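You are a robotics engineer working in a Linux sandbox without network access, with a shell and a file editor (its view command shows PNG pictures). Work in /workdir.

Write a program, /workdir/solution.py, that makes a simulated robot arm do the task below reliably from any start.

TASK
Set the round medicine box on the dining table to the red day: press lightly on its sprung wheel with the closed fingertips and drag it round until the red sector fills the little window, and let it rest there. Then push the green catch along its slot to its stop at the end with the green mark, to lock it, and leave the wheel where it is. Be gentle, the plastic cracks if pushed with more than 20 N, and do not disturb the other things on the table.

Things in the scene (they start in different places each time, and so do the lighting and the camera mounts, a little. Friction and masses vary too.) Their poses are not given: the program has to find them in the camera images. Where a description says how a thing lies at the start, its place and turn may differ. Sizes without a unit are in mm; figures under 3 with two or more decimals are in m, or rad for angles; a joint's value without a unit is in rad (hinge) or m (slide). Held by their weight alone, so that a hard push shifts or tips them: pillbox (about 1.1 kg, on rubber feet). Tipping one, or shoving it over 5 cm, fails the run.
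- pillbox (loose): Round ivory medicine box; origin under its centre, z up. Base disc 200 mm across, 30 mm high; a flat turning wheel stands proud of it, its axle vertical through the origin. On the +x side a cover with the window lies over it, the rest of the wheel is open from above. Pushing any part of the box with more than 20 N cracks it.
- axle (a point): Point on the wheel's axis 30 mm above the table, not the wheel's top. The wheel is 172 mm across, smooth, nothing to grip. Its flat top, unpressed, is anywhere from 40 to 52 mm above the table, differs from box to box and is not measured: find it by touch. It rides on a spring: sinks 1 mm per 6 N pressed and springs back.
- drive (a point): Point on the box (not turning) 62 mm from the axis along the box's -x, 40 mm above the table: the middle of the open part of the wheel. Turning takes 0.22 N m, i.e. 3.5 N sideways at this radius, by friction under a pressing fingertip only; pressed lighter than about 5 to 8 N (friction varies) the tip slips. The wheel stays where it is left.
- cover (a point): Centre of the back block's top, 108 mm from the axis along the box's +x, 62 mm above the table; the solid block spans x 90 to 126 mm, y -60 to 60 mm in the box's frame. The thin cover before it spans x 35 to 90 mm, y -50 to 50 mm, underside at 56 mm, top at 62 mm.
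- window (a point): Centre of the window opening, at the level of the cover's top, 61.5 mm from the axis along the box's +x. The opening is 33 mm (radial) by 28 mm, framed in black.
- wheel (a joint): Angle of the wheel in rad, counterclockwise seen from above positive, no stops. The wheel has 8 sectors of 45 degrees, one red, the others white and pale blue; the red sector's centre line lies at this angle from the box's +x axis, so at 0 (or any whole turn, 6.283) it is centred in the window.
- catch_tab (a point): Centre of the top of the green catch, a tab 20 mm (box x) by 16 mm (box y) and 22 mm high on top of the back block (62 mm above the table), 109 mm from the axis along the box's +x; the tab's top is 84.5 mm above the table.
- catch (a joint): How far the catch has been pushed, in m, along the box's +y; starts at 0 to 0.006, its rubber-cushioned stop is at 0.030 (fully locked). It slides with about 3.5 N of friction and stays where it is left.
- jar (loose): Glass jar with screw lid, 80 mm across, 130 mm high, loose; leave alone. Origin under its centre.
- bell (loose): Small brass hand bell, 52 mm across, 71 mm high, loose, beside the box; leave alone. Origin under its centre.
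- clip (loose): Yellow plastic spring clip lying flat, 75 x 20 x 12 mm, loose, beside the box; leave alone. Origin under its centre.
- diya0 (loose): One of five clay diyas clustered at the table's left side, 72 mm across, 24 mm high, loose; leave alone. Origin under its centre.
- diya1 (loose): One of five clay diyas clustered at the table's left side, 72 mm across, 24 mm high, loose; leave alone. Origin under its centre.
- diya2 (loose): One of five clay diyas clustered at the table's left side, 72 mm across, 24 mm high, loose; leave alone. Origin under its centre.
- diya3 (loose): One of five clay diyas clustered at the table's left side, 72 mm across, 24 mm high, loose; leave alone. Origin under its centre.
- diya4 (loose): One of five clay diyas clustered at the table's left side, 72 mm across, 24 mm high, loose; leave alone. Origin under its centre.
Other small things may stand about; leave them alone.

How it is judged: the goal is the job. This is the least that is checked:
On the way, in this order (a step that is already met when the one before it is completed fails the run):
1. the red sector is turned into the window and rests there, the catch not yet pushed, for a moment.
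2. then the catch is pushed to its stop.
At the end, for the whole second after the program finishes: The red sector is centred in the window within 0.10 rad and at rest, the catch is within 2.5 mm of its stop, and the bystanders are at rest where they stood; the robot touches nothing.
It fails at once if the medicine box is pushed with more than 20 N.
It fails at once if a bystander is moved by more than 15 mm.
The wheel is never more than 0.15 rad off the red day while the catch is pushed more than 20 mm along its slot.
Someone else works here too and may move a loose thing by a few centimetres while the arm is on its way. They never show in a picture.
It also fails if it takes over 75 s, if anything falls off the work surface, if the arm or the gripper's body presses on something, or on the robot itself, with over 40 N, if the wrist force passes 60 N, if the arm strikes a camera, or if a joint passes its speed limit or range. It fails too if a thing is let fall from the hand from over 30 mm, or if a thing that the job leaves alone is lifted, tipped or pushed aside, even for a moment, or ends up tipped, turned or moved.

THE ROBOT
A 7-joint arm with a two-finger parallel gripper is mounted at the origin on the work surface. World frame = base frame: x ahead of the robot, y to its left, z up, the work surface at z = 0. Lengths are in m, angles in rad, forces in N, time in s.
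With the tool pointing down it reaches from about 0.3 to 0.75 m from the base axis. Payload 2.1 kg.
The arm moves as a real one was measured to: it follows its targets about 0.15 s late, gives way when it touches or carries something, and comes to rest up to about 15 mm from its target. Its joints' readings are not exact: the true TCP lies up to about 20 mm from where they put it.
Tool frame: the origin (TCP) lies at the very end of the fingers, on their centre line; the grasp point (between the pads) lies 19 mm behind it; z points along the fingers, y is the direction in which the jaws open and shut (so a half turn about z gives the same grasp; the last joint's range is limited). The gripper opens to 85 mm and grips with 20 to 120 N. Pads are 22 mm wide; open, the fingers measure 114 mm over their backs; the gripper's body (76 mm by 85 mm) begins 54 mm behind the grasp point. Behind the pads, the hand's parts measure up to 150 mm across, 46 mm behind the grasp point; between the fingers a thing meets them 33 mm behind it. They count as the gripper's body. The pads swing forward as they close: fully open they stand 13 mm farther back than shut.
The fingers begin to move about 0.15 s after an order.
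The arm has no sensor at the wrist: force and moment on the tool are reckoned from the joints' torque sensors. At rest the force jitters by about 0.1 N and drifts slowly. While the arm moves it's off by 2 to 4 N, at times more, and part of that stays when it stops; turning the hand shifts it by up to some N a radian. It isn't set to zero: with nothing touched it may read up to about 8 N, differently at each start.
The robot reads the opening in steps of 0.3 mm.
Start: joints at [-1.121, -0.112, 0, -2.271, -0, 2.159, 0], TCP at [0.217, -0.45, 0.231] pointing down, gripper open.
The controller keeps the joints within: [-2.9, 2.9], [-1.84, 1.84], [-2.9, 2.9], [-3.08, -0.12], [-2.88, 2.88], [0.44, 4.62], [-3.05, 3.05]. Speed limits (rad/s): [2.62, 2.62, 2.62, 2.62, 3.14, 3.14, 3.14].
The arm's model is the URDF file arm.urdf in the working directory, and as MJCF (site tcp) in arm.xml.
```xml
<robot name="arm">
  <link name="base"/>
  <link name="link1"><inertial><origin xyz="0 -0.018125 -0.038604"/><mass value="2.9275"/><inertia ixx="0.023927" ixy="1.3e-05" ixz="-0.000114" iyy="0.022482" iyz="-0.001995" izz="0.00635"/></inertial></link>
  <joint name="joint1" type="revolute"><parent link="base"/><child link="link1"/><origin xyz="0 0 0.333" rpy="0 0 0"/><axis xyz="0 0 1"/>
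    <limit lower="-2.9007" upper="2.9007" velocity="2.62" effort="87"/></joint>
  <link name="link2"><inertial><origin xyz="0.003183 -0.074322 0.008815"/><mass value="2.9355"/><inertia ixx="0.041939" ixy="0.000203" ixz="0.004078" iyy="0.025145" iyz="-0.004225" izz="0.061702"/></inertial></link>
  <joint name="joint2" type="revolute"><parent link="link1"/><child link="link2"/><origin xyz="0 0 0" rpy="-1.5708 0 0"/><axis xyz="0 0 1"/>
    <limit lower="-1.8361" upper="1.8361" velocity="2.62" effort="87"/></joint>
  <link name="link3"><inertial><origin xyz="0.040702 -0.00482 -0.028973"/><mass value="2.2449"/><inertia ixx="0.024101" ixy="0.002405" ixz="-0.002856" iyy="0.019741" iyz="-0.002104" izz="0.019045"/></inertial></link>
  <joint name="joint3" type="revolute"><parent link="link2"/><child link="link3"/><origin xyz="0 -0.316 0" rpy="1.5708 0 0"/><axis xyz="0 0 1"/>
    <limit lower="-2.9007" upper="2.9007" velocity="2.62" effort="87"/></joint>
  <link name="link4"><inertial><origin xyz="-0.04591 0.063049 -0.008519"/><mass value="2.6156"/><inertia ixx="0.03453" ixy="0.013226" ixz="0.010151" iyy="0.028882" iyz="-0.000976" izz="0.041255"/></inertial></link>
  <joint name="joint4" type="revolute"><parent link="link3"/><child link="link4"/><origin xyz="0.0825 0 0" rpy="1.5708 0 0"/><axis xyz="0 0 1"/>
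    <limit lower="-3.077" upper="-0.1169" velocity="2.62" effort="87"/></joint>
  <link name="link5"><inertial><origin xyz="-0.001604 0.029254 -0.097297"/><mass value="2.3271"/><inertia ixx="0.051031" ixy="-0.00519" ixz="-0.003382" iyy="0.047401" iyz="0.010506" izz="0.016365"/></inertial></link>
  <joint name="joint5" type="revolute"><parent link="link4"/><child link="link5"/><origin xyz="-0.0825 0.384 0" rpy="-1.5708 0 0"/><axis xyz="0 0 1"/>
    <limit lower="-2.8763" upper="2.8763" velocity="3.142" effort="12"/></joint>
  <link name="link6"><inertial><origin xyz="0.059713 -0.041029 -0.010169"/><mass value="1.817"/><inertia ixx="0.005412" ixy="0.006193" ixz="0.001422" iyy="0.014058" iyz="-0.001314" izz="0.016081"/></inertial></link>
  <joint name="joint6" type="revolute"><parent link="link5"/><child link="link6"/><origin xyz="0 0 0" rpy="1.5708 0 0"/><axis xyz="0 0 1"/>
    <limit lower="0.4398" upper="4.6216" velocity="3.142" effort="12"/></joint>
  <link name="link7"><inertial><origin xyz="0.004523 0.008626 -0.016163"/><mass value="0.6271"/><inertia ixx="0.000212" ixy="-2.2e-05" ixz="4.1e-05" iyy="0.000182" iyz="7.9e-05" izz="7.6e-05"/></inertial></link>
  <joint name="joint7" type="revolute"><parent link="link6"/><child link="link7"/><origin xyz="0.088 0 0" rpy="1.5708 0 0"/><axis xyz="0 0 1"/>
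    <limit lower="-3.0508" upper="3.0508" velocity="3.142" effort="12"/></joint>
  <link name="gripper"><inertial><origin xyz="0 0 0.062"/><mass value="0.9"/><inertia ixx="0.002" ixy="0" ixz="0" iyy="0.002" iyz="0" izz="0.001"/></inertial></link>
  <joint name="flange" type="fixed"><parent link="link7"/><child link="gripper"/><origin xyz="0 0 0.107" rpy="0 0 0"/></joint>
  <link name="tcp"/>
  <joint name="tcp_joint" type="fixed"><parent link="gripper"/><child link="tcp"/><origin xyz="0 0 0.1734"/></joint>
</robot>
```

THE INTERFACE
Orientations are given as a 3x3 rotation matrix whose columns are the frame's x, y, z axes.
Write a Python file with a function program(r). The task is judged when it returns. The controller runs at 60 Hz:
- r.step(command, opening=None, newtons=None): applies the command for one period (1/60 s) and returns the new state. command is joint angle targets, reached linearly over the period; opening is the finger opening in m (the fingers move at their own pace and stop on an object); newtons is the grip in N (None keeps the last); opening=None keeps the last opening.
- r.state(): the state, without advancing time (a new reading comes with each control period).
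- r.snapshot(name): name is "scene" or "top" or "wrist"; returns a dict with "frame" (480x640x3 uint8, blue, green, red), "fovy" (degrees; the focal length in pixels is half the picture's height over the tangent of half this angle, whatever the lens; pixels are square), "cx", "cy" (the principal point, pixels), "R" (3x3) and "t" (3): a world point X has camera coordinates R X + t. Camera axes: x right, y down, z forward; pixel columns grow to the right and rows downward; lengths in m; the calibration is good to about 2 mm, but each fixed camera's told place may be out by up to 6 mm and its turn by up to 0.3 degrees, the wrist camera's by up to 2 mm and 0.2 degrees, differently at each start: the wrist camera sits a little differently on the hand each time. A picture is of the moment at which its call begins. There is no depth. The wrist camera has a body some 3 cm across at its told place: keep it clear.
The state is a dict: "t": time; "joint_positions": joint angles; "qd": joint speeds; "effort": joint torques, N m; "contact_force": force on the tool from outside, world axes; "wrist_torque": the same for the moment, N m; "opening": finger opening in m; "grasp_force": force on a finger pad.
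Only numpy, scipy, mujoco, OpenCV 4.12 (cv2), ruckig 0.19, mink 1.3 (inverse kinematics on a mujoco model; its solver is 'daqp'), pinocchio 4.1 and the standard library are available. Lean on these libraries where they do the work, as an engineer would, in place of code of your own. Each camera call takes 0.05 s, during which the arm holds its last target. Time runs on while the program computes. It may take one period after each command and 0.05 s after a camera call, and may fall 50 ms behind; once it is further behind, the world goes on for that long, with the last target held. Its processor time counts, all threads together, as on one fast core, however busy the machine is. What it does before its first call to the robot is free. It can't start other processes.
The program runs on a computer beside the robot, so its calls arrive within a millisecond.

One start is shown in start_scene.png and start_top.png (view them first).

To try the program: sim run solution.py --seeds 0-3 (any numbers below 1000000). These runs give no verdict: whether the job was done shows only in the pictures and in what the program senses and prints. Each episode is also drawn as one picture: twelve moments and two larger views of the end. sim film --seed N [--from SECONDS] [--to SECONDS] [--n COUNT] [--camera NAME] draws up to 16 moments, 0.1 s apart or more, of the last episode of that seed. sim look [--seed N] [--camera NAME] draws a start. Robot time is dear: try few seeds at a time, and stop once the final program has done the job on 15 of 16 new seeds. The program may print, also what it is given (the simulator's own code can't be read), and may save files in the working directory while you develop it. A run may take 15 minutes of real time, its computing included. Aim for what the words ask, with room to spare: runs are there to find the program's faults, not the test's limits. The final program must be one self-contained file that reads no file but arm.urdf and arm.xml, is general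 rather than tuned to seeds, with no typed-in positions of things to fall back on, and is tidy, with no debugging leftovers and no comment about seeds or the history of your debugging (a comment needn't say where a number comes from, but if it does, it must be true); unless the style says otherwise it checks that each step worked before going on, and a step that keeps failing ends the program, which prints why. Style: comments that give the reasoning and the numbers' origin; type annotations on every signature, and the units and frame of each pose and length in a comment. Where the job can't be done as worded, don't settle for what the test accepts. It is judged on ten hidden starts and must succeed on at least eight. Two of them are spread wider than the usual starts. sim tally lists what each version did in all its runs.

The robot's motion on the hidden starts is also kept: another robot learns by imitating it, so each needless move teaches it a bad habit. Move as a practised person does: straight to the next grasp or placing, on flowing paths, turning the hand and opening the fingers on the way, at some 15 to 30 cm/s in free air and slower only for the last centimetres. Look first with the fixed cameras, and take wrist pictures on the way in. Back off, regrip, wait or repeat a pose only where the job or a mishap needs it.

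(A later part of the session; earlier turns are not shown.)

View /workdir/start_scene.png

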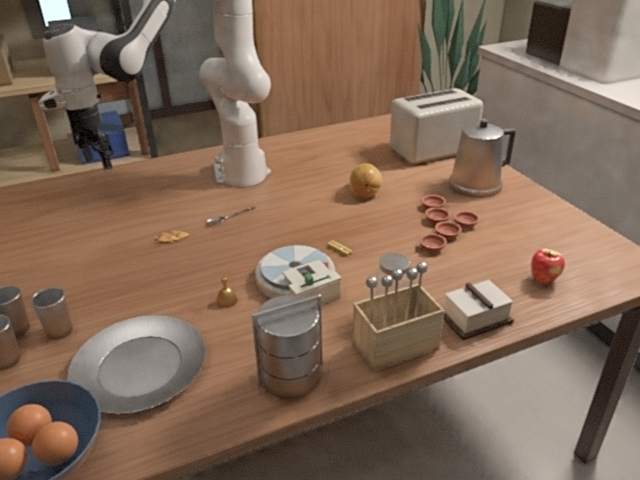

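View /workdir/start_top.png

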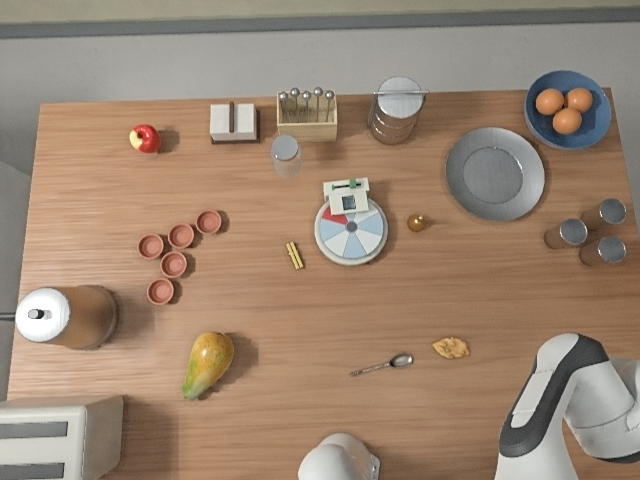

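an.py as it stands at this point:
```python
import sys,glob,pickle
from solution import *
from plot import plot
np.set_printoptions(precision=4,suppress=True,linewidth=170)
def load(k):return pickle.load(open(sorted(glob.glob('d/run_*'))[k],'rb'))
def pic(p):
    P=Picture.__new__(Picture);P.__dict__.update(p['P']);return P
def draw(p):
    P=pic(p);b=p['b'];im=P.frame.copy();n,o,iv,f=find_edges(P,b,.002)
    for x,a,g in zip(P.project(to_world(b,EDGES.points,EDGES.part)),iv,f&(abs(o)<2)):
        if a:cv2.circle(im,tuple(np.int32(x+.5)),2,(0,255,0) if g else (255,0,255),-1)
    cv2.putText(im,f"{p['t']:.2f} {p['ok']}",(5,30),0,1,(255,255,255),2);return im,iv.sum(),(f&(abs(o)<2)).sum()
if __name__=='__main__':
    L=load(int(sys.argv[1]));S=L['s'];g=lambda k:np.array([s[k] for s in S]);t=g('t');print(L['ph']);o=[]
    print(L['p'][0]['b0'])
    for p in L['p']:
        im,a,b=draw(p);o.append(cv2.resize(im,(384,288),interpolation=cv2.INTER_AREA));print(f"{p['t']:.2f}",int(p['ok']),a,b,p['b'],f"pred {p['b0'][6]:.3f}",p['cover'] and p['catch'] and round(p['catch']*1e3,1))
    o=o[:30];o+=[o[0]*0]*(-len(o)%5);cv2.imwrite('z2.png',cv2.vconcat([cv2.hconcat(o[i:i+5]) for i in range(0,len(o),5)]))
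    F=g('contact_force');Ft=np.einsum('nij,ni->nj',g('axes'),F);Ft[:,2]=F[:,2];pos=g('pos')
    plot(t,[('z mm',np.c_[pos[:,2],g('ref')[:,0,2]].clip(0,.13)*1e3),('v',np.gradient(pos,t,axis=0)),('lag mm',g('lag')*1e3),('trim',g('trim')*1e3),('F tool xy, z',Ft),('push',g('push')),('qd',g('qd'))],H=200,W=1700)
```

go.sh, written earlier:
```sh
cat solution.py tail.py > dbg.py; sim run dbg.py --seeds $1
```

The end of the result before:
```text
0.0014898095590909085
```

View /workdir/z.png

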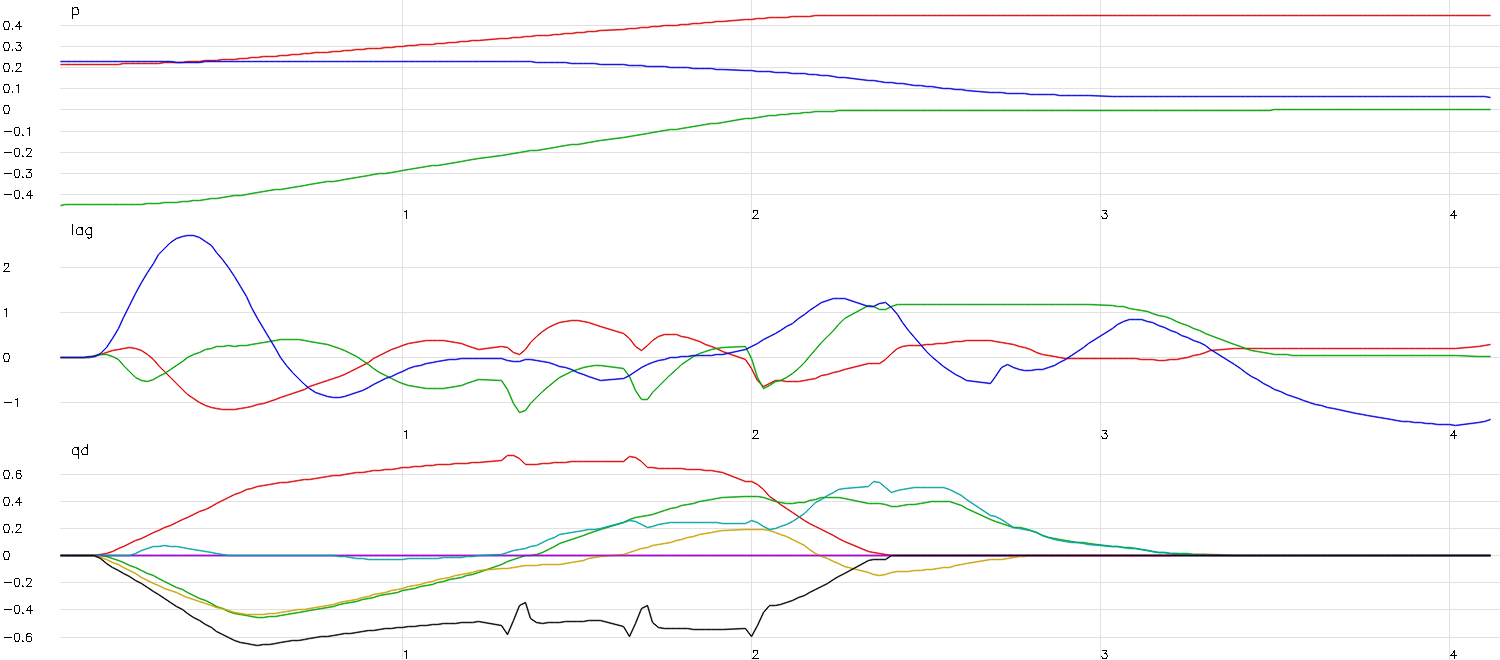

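```bash
cd /workdir; sh go.sh 0; python an.py -1
```

View /workdir/z.png

View /workdir/z2.png

```text
seed 0: ran (16.63 s, 0.18 s of it while the program computed)
  peaks (forces smoothed over 0.04 s; joint_speed as a share of its limit): {'wrist_N': 15.06, 'joint_speed': 0.52}
  printed:
    the catch was not seen at its stop 0.004399999999999918
    the catch was not seen at its stop 0.024599999999999796
    the catch was not seen at its stop 0.024599999999999796
    stopped: the catch would not go to its stop
    d/run_1799226187.54.pk [('reach_wheel', 0.14), ('touch_wheel', 2.81), ('drag_wheel', 3.39), ('reach_catch', 5.97), ('push_catch', 7.76), ('reach_catch', 9.16), ('push_catch', 9.93), ('reach_catch', 12.51), ('push_catch', 13.28)]
seed 0 drawn, picture: /workdir/pics/film_4_0.png
1 run
[('reach_wheel', 0.1417, ()), ('touch_wheel', 2.8083, ()), ('drag_wheel', 3.3917, (np.float64(-3.743482107859193),)), ('reach_catch', 5.975, (0.0,)), ('push_catch', 7.7583, ()), ('reach_catch', 9.1583, (0.004399999999999918,)), ('push_catch', 9.925, ()), ('reach_catch', 12.5083, (0.024599999999999796,)), ('push_catch', 13.275, ())]
[ 0.4965 -0.0621  0.003  -0.     -0.001  -0.5846 -1.6155  0.0494]
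1.51 1 408 378 [ 0.5009 -0.0804  0.0053 -0.0153 -0.016  -0.5826 -1.6166  0.0508] pred -1.616 -1.0
1.88 1 381 356 [ 0.5036 -0.0771  0.0075 -0.0171 -0.0205 -0.5837 -1.6164  0.0511] pred -1.617 -0.0
2.26 1 124 117 [ 0.5048 -0.0748  0.0075 -0.0204 -0.0212 -0.5793 -1.6178  0.0513] pred -1.616 False
2.64 1 44 44 [ 0.5044 -0.0729  0.0072 -0.0247 -0.0232 -0.5781 -1.6179  0.0513] pred -1.618 False
3.79 1 30 30 [ 0.5039 -0.0722  0.0058 -0.0264 -0.0237 -0.5785 -1.6133  0.0513] pred -1.606 False
4.33 0 30 25 [ 0.5039 -0.0722  0.0058 -0.0264 -0.0237 -0.5785 -1.4244  0.0513] pred -1.424 False
4.84 1 30 30 [ 0.504  -0.0712  0.0052 -0.0262 -0.0242 -0.5784 -0.7614  0.0513] pred -0.773 False
5.38 1 30 30 [ 0.5036 -0.0709  0.0048 -0.0254 -0.0248 -0.5783 -0.1195  0.0512] pred -0.132 False
6.04 1 30 29 [ 0.5036 -0.071   0.005  -0.0247 -0.0253 -0.5767 -0.0011  0.0512] pred -0.002 False
6.41 1 34 34 [ 0.504  -0.0715  0.0058 -0.0187 -0.0262 -0.5756  0.0003  0.0512] pred -0.001 False
6.78 1 169 162 [ 0.5038 -0.0745  0.0062 -0.0242 -0.0289 -0.571  -0.001   0.0513] pred 0.000 False
7.16 1 292 278 [ 0.5025 -0.0769  0.0039 -0.0314 -0.0187 -0.5853  0.0154  0.0508] pred -0.001 -1.4
7.53 1 251 231 [ 0.5022 -0.0767  0.0032 -0.0353 -0.0201 -0.5852  0.017   0.0503] pred 0.015 -1.6
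7.91 1 237 220 [ 0.5019 -0.0762  0.0032 -0.0357 -0.0195 -0.585   0.0197  0.0503] pred 0.017 -1.6
8.29 1 236 221 [ 0.5022 -0.0759  0.0034 -0.0368 -0.0195 -0.5849  0.0187  0.0502] pred 0.020 1.0
9.16 1 266 256 [ 0.5023 -0.0773  0.0035 -0.038  -0.0184 -0.5866  0.0179  0.0503] pred 0.019 4.4
9.54 1 266 260 [ 0.5024 -0.0774  0.0035 -0.0387 -0.0185 -0.5867  0.0172  0.0503] pred 0.018 4.4
9.93 1 250 232 [ 0.5022 -0.0766  0.0033 -0.0377 -0.0199 -0.5859  0.0174  0.0503] pred 0.017 4.6
10.31 1 238 227 [ 0.5021 -0.076   0.0035 -0.0371 -0.0194 -0.5853  0.0195  0.0504] pred 0.017 4.8
10.68 1 235 225 [ 0.5024 -0.0758  0.0035 -0.0366 -0.0207 -0.5848  0.0182  0.0504] pred 0.019 12.4
11.06 1 234 223 [ 0.5031 -0.0753  0.0035 -0.0358 -0.0224 -0.579   0.0168  0.0505] pred 0.018 25.0
12.51 1 266 260 [ 0.5061 -0.0738  0.0036 -0.036  -0.0217 -0.5424  0.0154  0.0505] pred 0.017 24.6
12.89 1 266 263 [ 0.5062 -0.0739  0.0036 -0.0366 -0.0226 -0.5424  0.015   0.0504] pred 0.015 24.6
13.26 1 253 241 [ 0.506  -0.0732  0.0034 -0.0353 -0.0237 -0.5413  0.0158  0.0504] pred 0.015 24.8
13.64 1 234 226 [ 0.5058 -0.0726  0.0035 -0.0358 -0.0229 -0.5409  0.0176  0.0505] pred 0.016 24.8
15.24 1 265 260 [ 0.5065 -0.0729  0.0035 -0.0371 -0.0223 -0.5315  0.0165  0.0505] pred 0.018 24.6
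```

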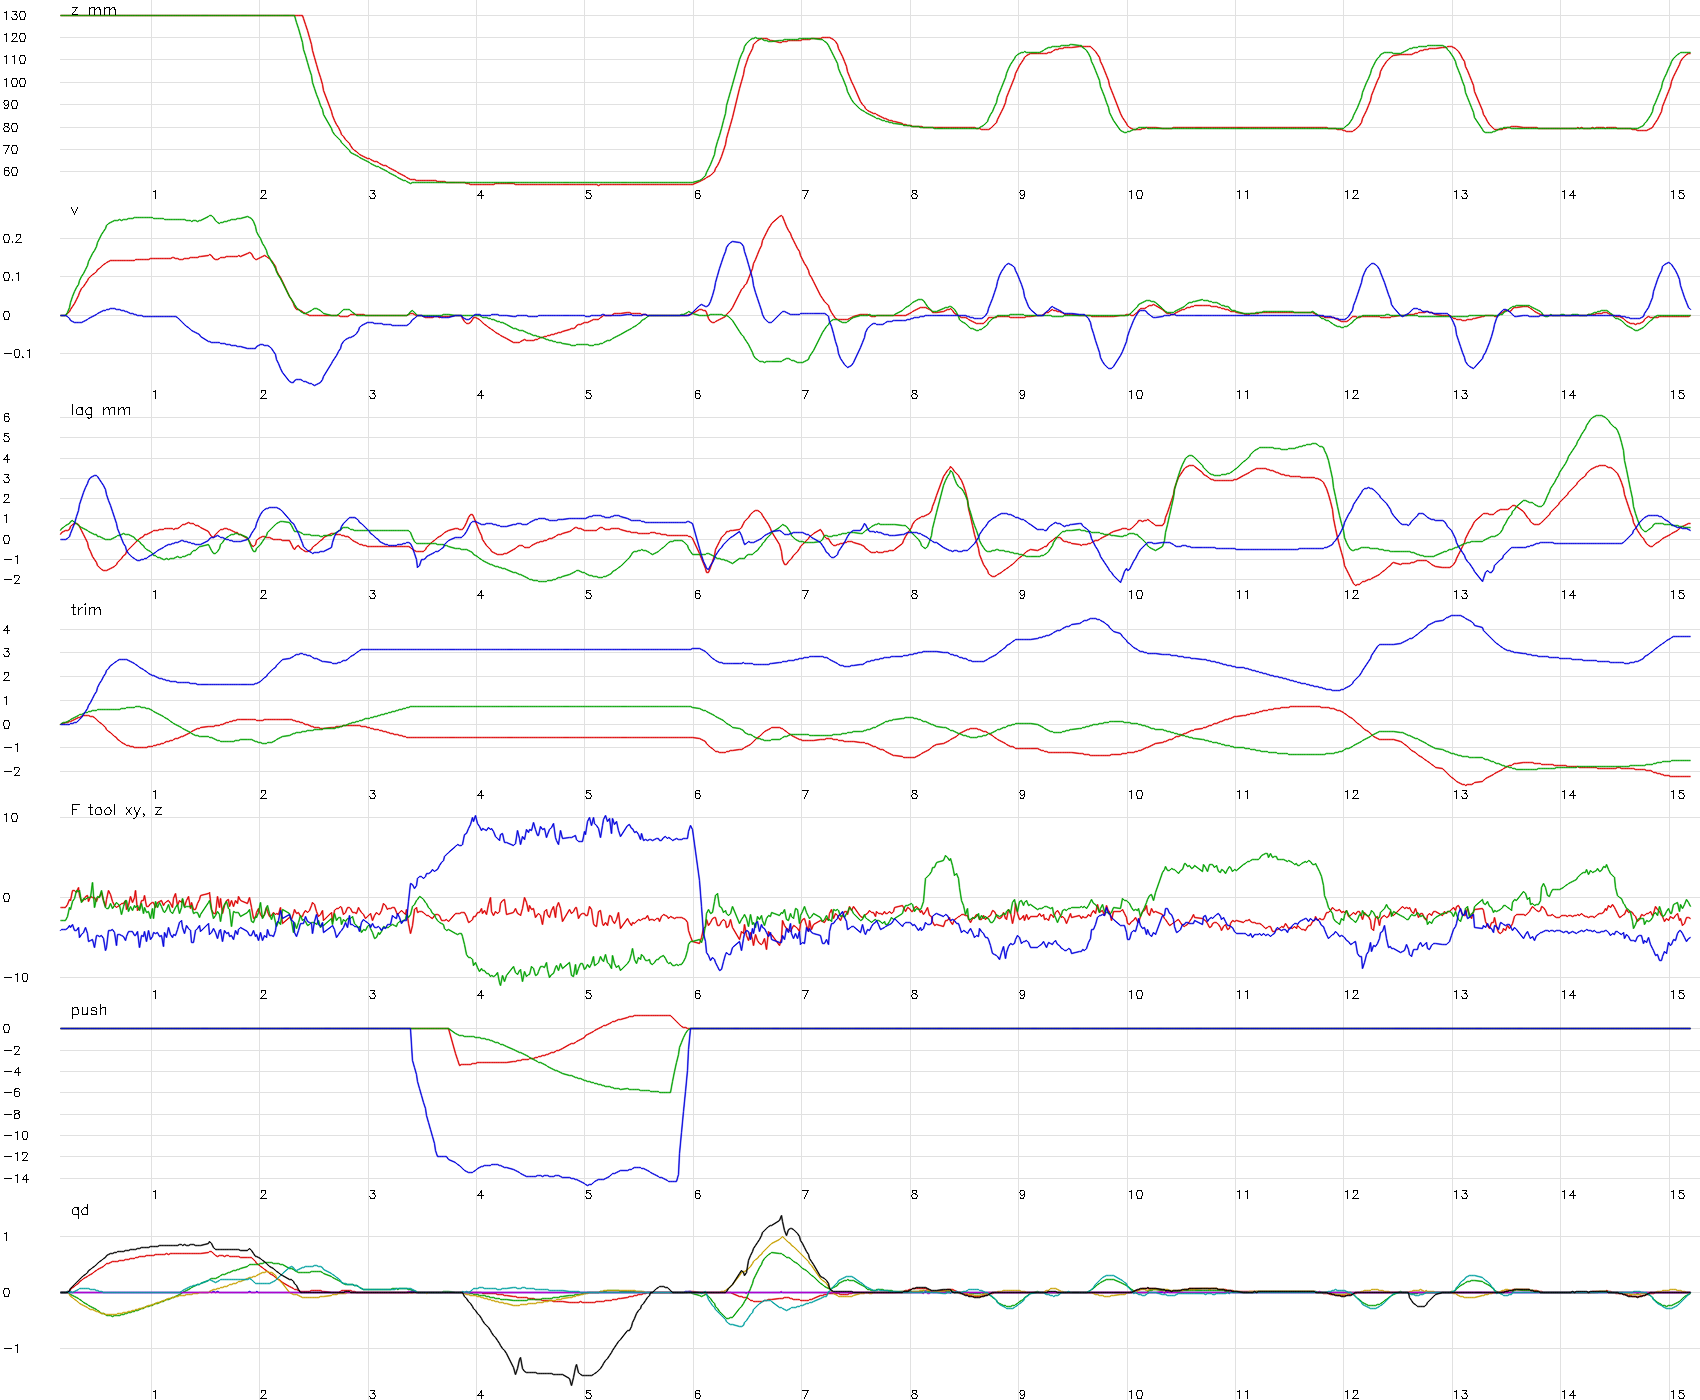

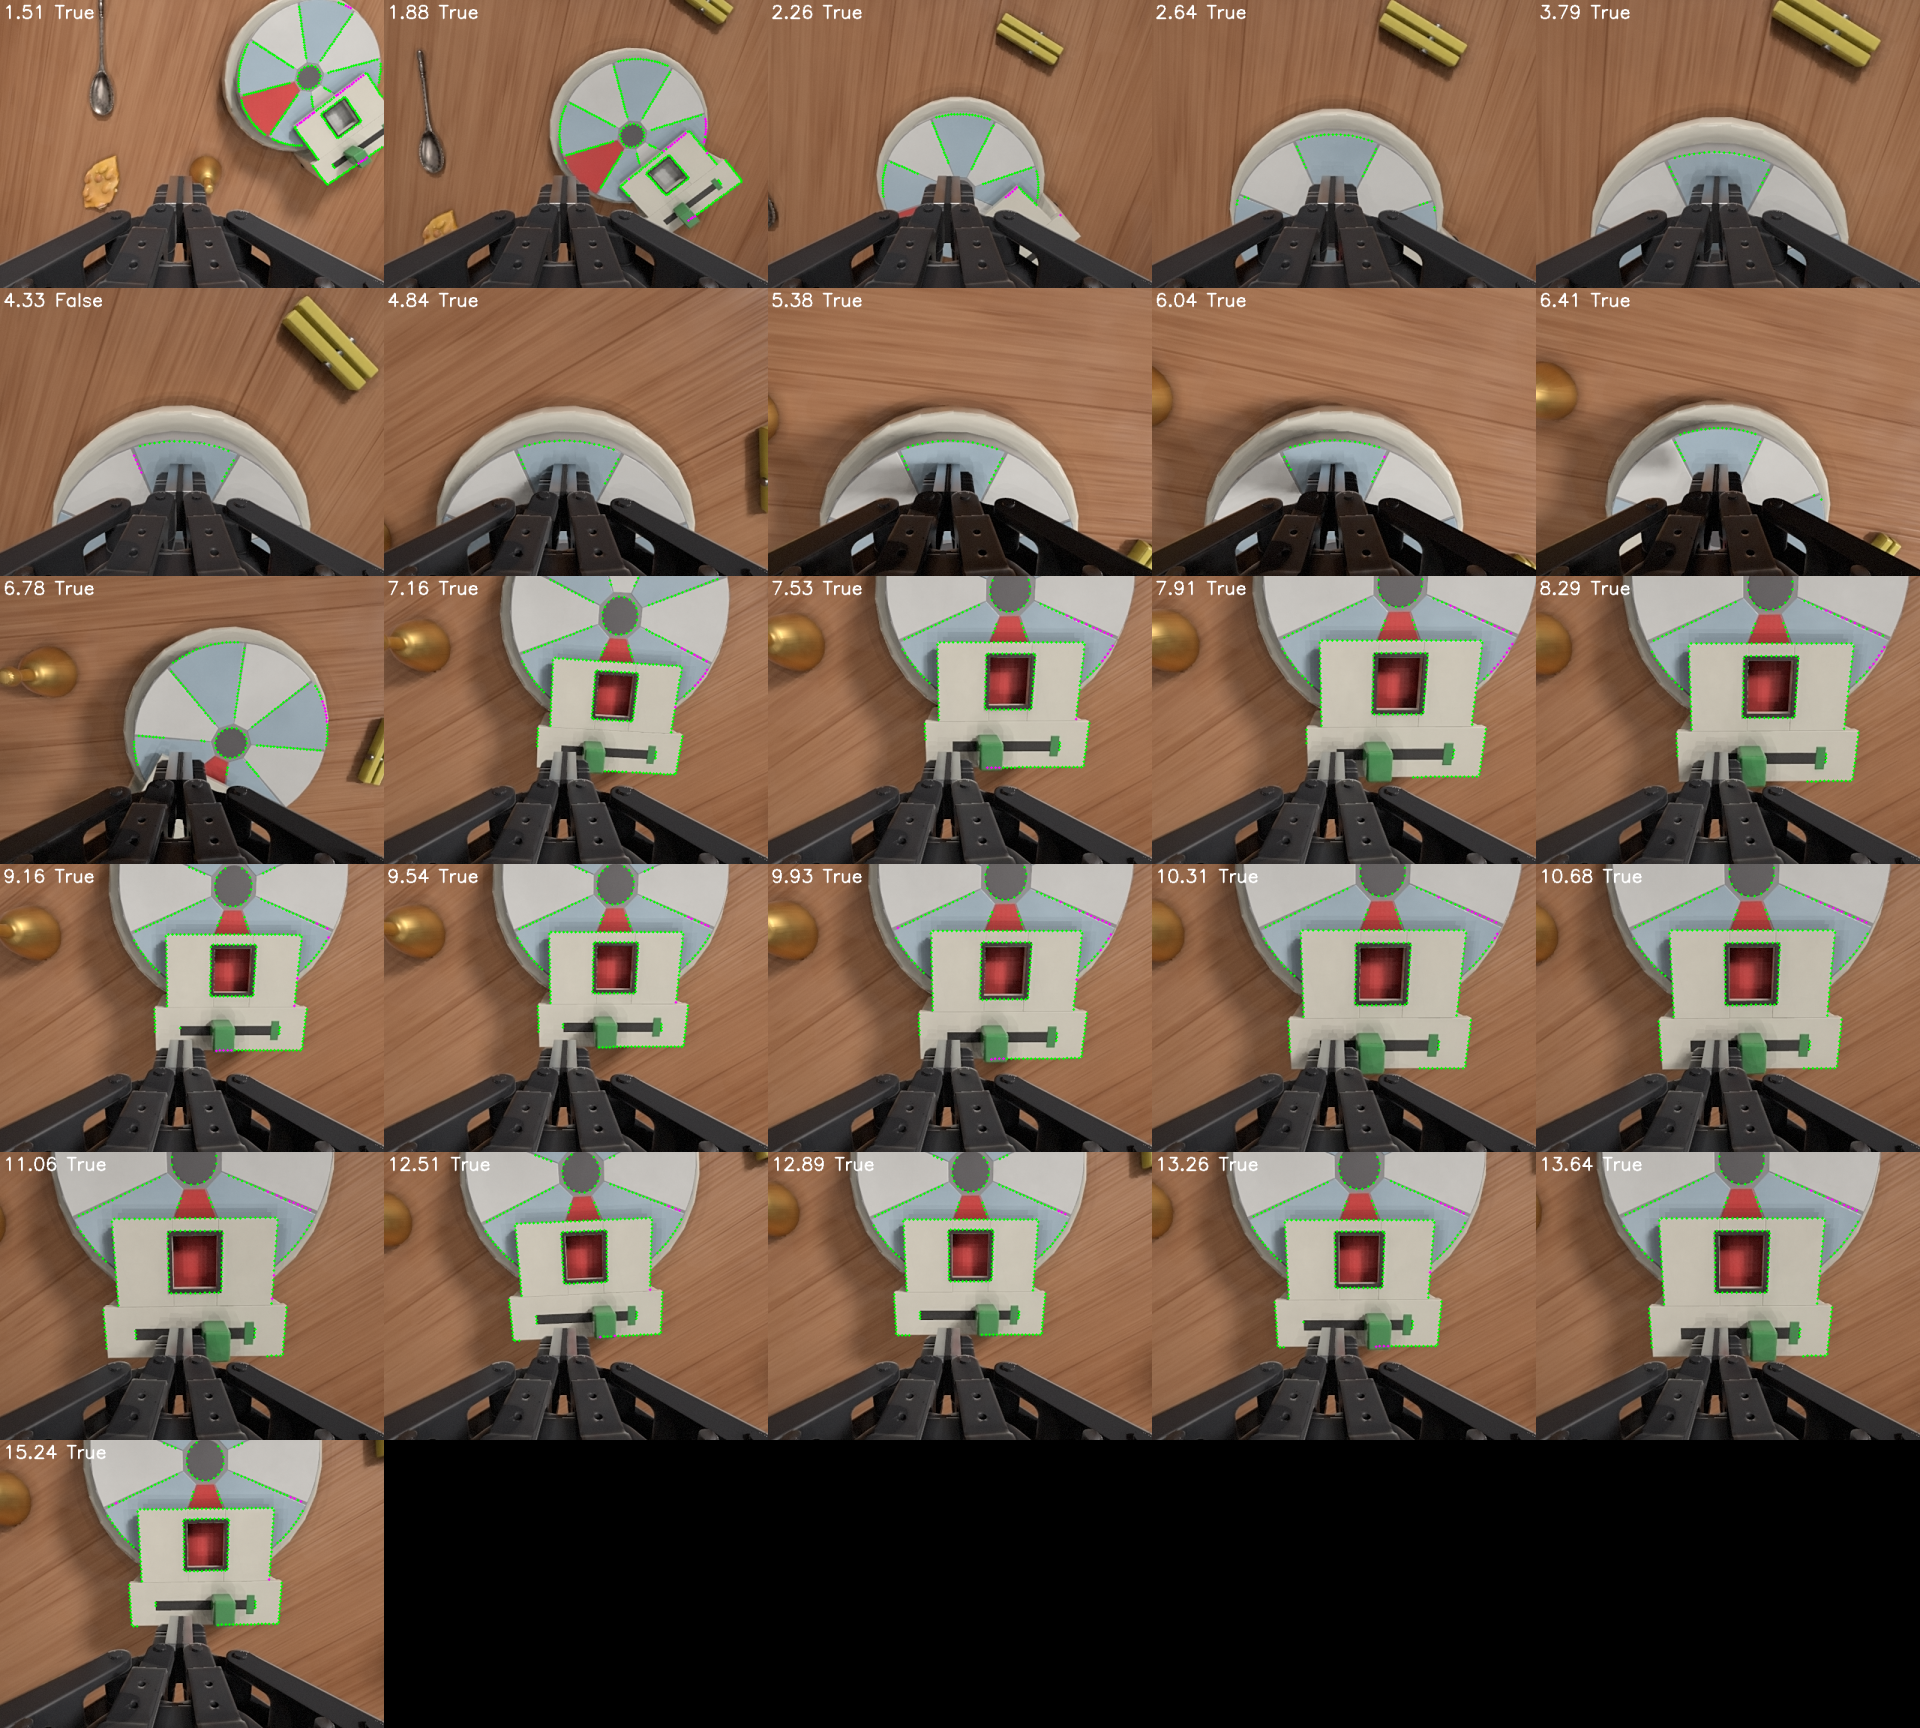

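```bash
cd /workdir; python - <<'E'
from an import *
L=load(-1);o=[]
for p in L['p'][12:]:
    b=p['b'];print(round(p['t'],2),(p['pos']-b[:3])@attitude(b)*1e3,p['catch'] and round((p['catch']+TAB_Y0-.008)*1e3,1))
for k in (19,20,21,24):
    p=L['p'][k];o.append(cv2.resize(p['P']['frame'][220:380,220:480],None,fx=3.5,fy=3.5,interpolation=cv2.INTER_CUBIC))
cv2.imwrite('z.png',cv2.vconcat([cv2.hconcat(o[:2]),cv2.hconcat(o[2:])]))
E
```

View /workdir/z.png

```text
7.53 [110.5814 -42.68    90.4603] -24.6
7.91 [110.467  -42.663   74.3744] -24.6
8.29 [108.4288 -33.8379  71.8898] -22.0
9.16 [108.7789 -39.3453 104.5058] -18.6
9.54 [110.6092 -38.6183 107.3073] -18.6
9.93 [109.9092 -38.8204  85.9048] -18.4
10.31 [109.0971 -31.3921  71.7263] -18.2
10.68 [109.136  -22.4926  71.7174] -10.6
11.06 [109.0847  -9.8053  71.8456] 2.0
12.51 [109.2904 -17.0949 104.1138] 1.6
12.89 [110.9829 -16.6736 107.1831] 1.6
13.26 [109.3827 -18.5971  88.141 ] 1.8
13.64 [109.2895 -16.0817  72.1253] 1.8
15.24 [109.8614 -19.6024 104.9061] 1.6
```

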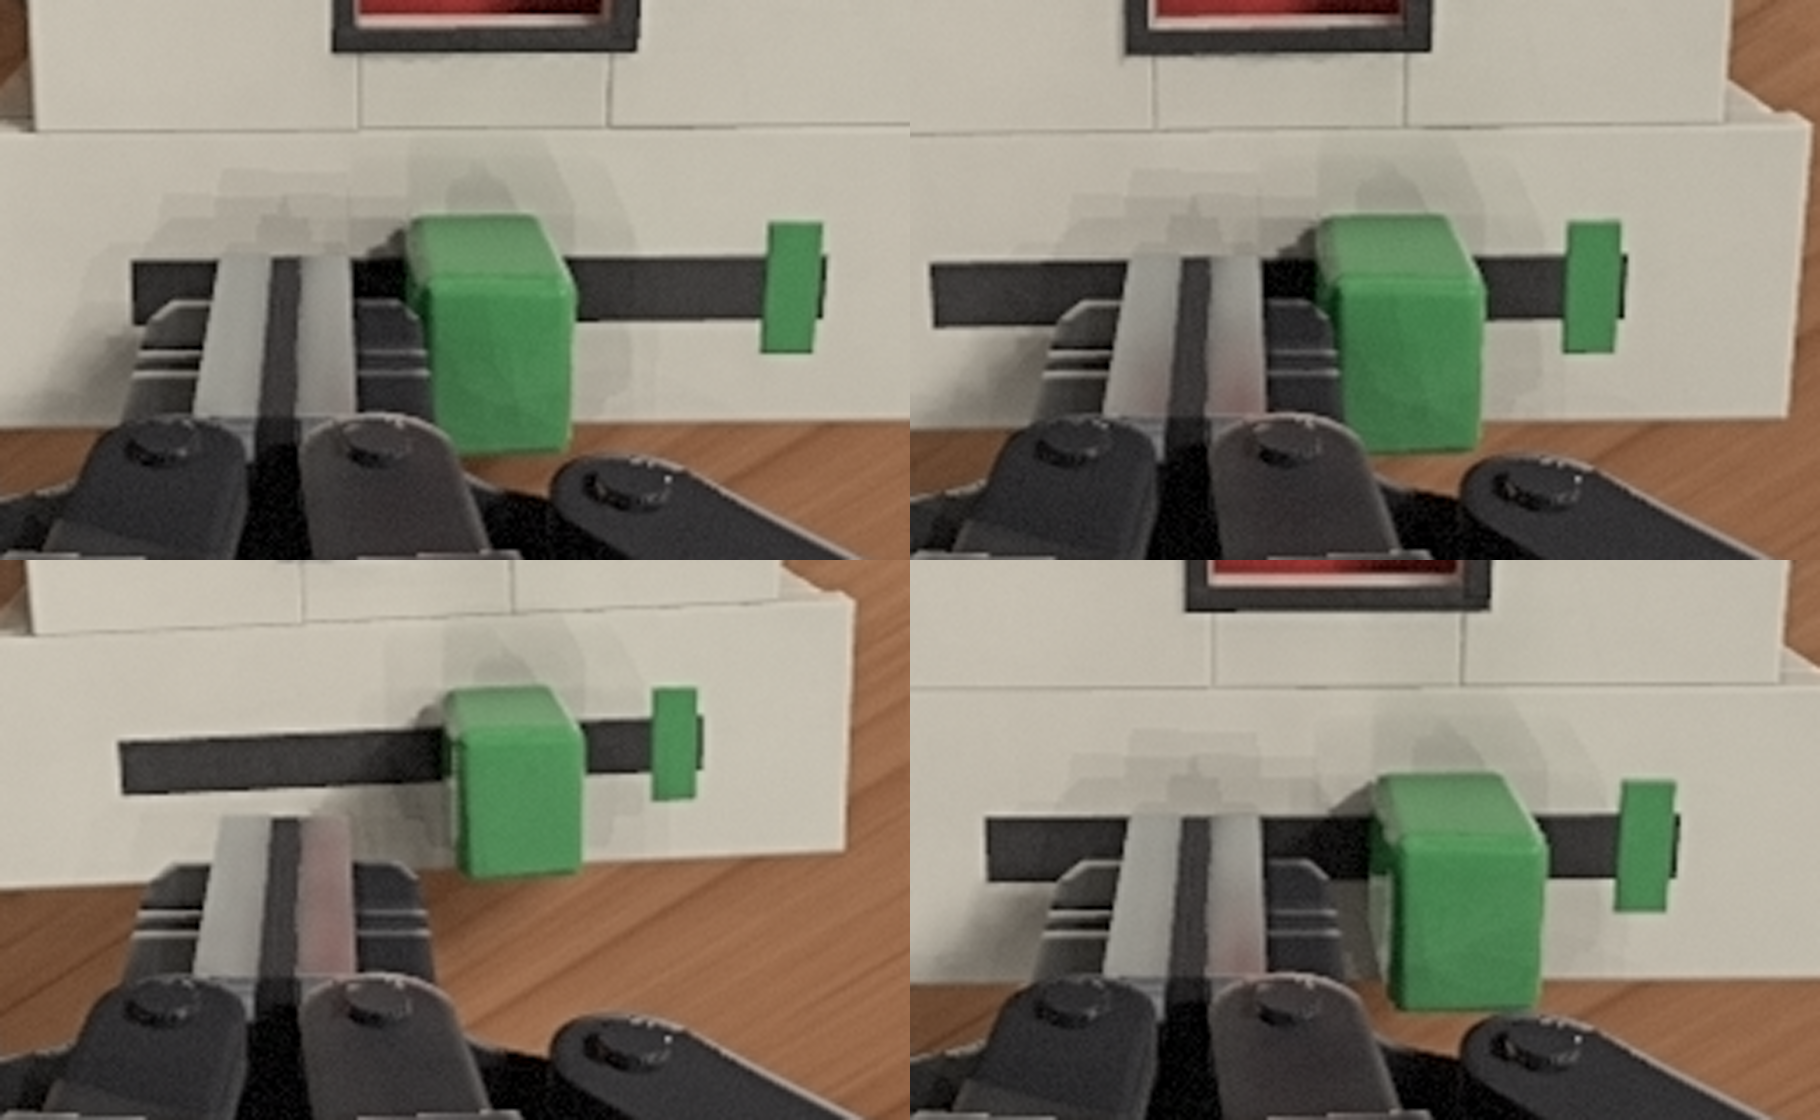

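```bash
cd /workdir; for s in $(seq 12 35); do sim look --seed $s --camera top >/dev/null; done; python - <<'E'
from an import *
st=[pickle.load(open(f,'rb')) for f in sorted(glob.glob('d/start*'))];o=[]
for i in list(range(1,13))+list(range(14,38)):
    c=dict(st[i==2]['top']);c['frame']=cv2.imread(f'pics/look_{i}.png');P=Picture(c);b,C,ok=locate_box(P)
    x,y=np.meshgrid(np.arange(.094,.124,.0005),np.arange(-.04,.015,.0005));col,_=P.sample(P.project(to_world(b,np.dstack([x,y,0*x+.076]))));w=np.clip((col@GREEN-.12)/.15,0,1)
    o.append((w*y).sum()/w.sum()*1e3);print(i,is_good(ok,150),(ok>0).sum(),(ok<0).sum(),b[[0,1,5,6]],round(o[-1],1))
print(np.sort(o).round(1))
E
```

```text
1 True 426 31 [ 0.4965 -0.0621 -0.5846 -1.6155] -14.6
2 True 410 43 [0.6016 0.0615 0.4501 2.2298] -12.4
3 True 407 39 [ 0.5416 -0.0042 -0.1793 -2.6617] -17.5
4 True 400 33 [ 0.5458 -0.0812  0.3886  1.1434] -16.9
5 True 407 39 [ 0.5054 -0.1261 -0.8966  3.6572] -13.8
6 True 405 28 [ 0.4981 -0.1027 -0.0233  0.9501] -16.4
7 True 386 42 [ 0.5896 -0.0857 -0.5748 -0.7525] -14.3
8 True 412 38 [ 0.5787  0.0705 -0.6284  2.1601] -18.7
9 True 414 38 [ 0.5597  0.1778  0.2504 -1.3387] -15.9
10 True 402 44 [ 0.5837 -0.0187  0.082  -2.0876] -13.3
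11 True 421 37 [ 0.5614 -0.1082 -0.377   3.2028] -15.1
12 True 403 51 [ 0.5339 -0.0941 -0.998   1.4187] -18.3
14 True 422 31 [ 0.6055  0.1036 -0.1148  2.4063] -14.6
15 True 397 36 [ 0.5507  0.0739 -0.158   1.0565] -14.8
16 True 415 37 [ 0.4831 -0.1413  0.3816 -2.4492] -13.4
17 True 398 52 [ 0.5405  0.0961 -0.6554  3.4813] -13.4
18 True 420 31 [ 0.4658 -0.1678 -0.071  -2.5524] -13.6
19 True 427 28 [ 0.5124 -0.1022 -0.0994  1.7501] -16.2
20 True 396 36 [ 0.5926  0.0293 -0.6042 -0.8457] -14.4
21 True 418 34 [ 0.5916  0.0478 -0.3944  2.2091] -13.3
22 True 414 32 [ 0.5089 -0.0187  0.3705 -3.5866] -18.8
23 True 408 44 [ 0.5619 -0.0347 -0.0529 -2.5056] -15.7
24 True 420 36 [ 0.5618 -0.009   0.3911 -3.3388] -13.3
25 True 400 51 [ 0.5273 -0.1098 -0.6475 -2.3979] -17.5
26 True 410 40 [ 0.4665 -0.1177 -0.4453 -2.835 ] -13.2
27 True 389 38 [ 0.5492 -0.0827  0.0381  0.6952] -12.4
28 True 406 50 [ 0.4317 -0.2035  0.1438 -1.6111] -14.9
29 True 395 39 [ 0.5402 -0.0612 -0.2976 -1.0238] -18.1
30 True 388 45 [ 0.4651  0.1069 -0.0911  0.9236] -13.5
31 True 420 33 [ 0.5106 -0.125  -0.1059  1.3279] -16.6
32 True 408 48 [ 0.5302 -0.0154 -0.0082 -1.7623] -16.8
33 True 412 40 [ 0.5349 -0.139  -0.3612 -2.2786] -17.8
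34 True 424 28 [ 0.5783  0.0584 -0.3167 -2.2328] -12.7
35 True 430 18 [ 0.5975 -0.1245 -0.0257 -2.7094] -13.9
36 True 414 43 [ 0.5918 -0.0135  0.2111 -3.2223] -12.8
37 True 398 42 [ 0.5861 -0.1346  0.3963  1.1609] -15.6
[-18.8 -18.7 -18.3 -18.1 -17.8 -17.5 -17.5 -16.9 -16.8 -16.6 -16.4 -16.2 -15.9 -15.7 -15.6 -15.1 -14.9 -14.8 -14.6 -14.6 -14.4 -14.3 -13.9 -13.8 -13.6 -13.5 -13.4 -13.4
 -13.3 -13.3 -13.3 -13.2 -12.8 -12.7 -12.4 -12.4]
```

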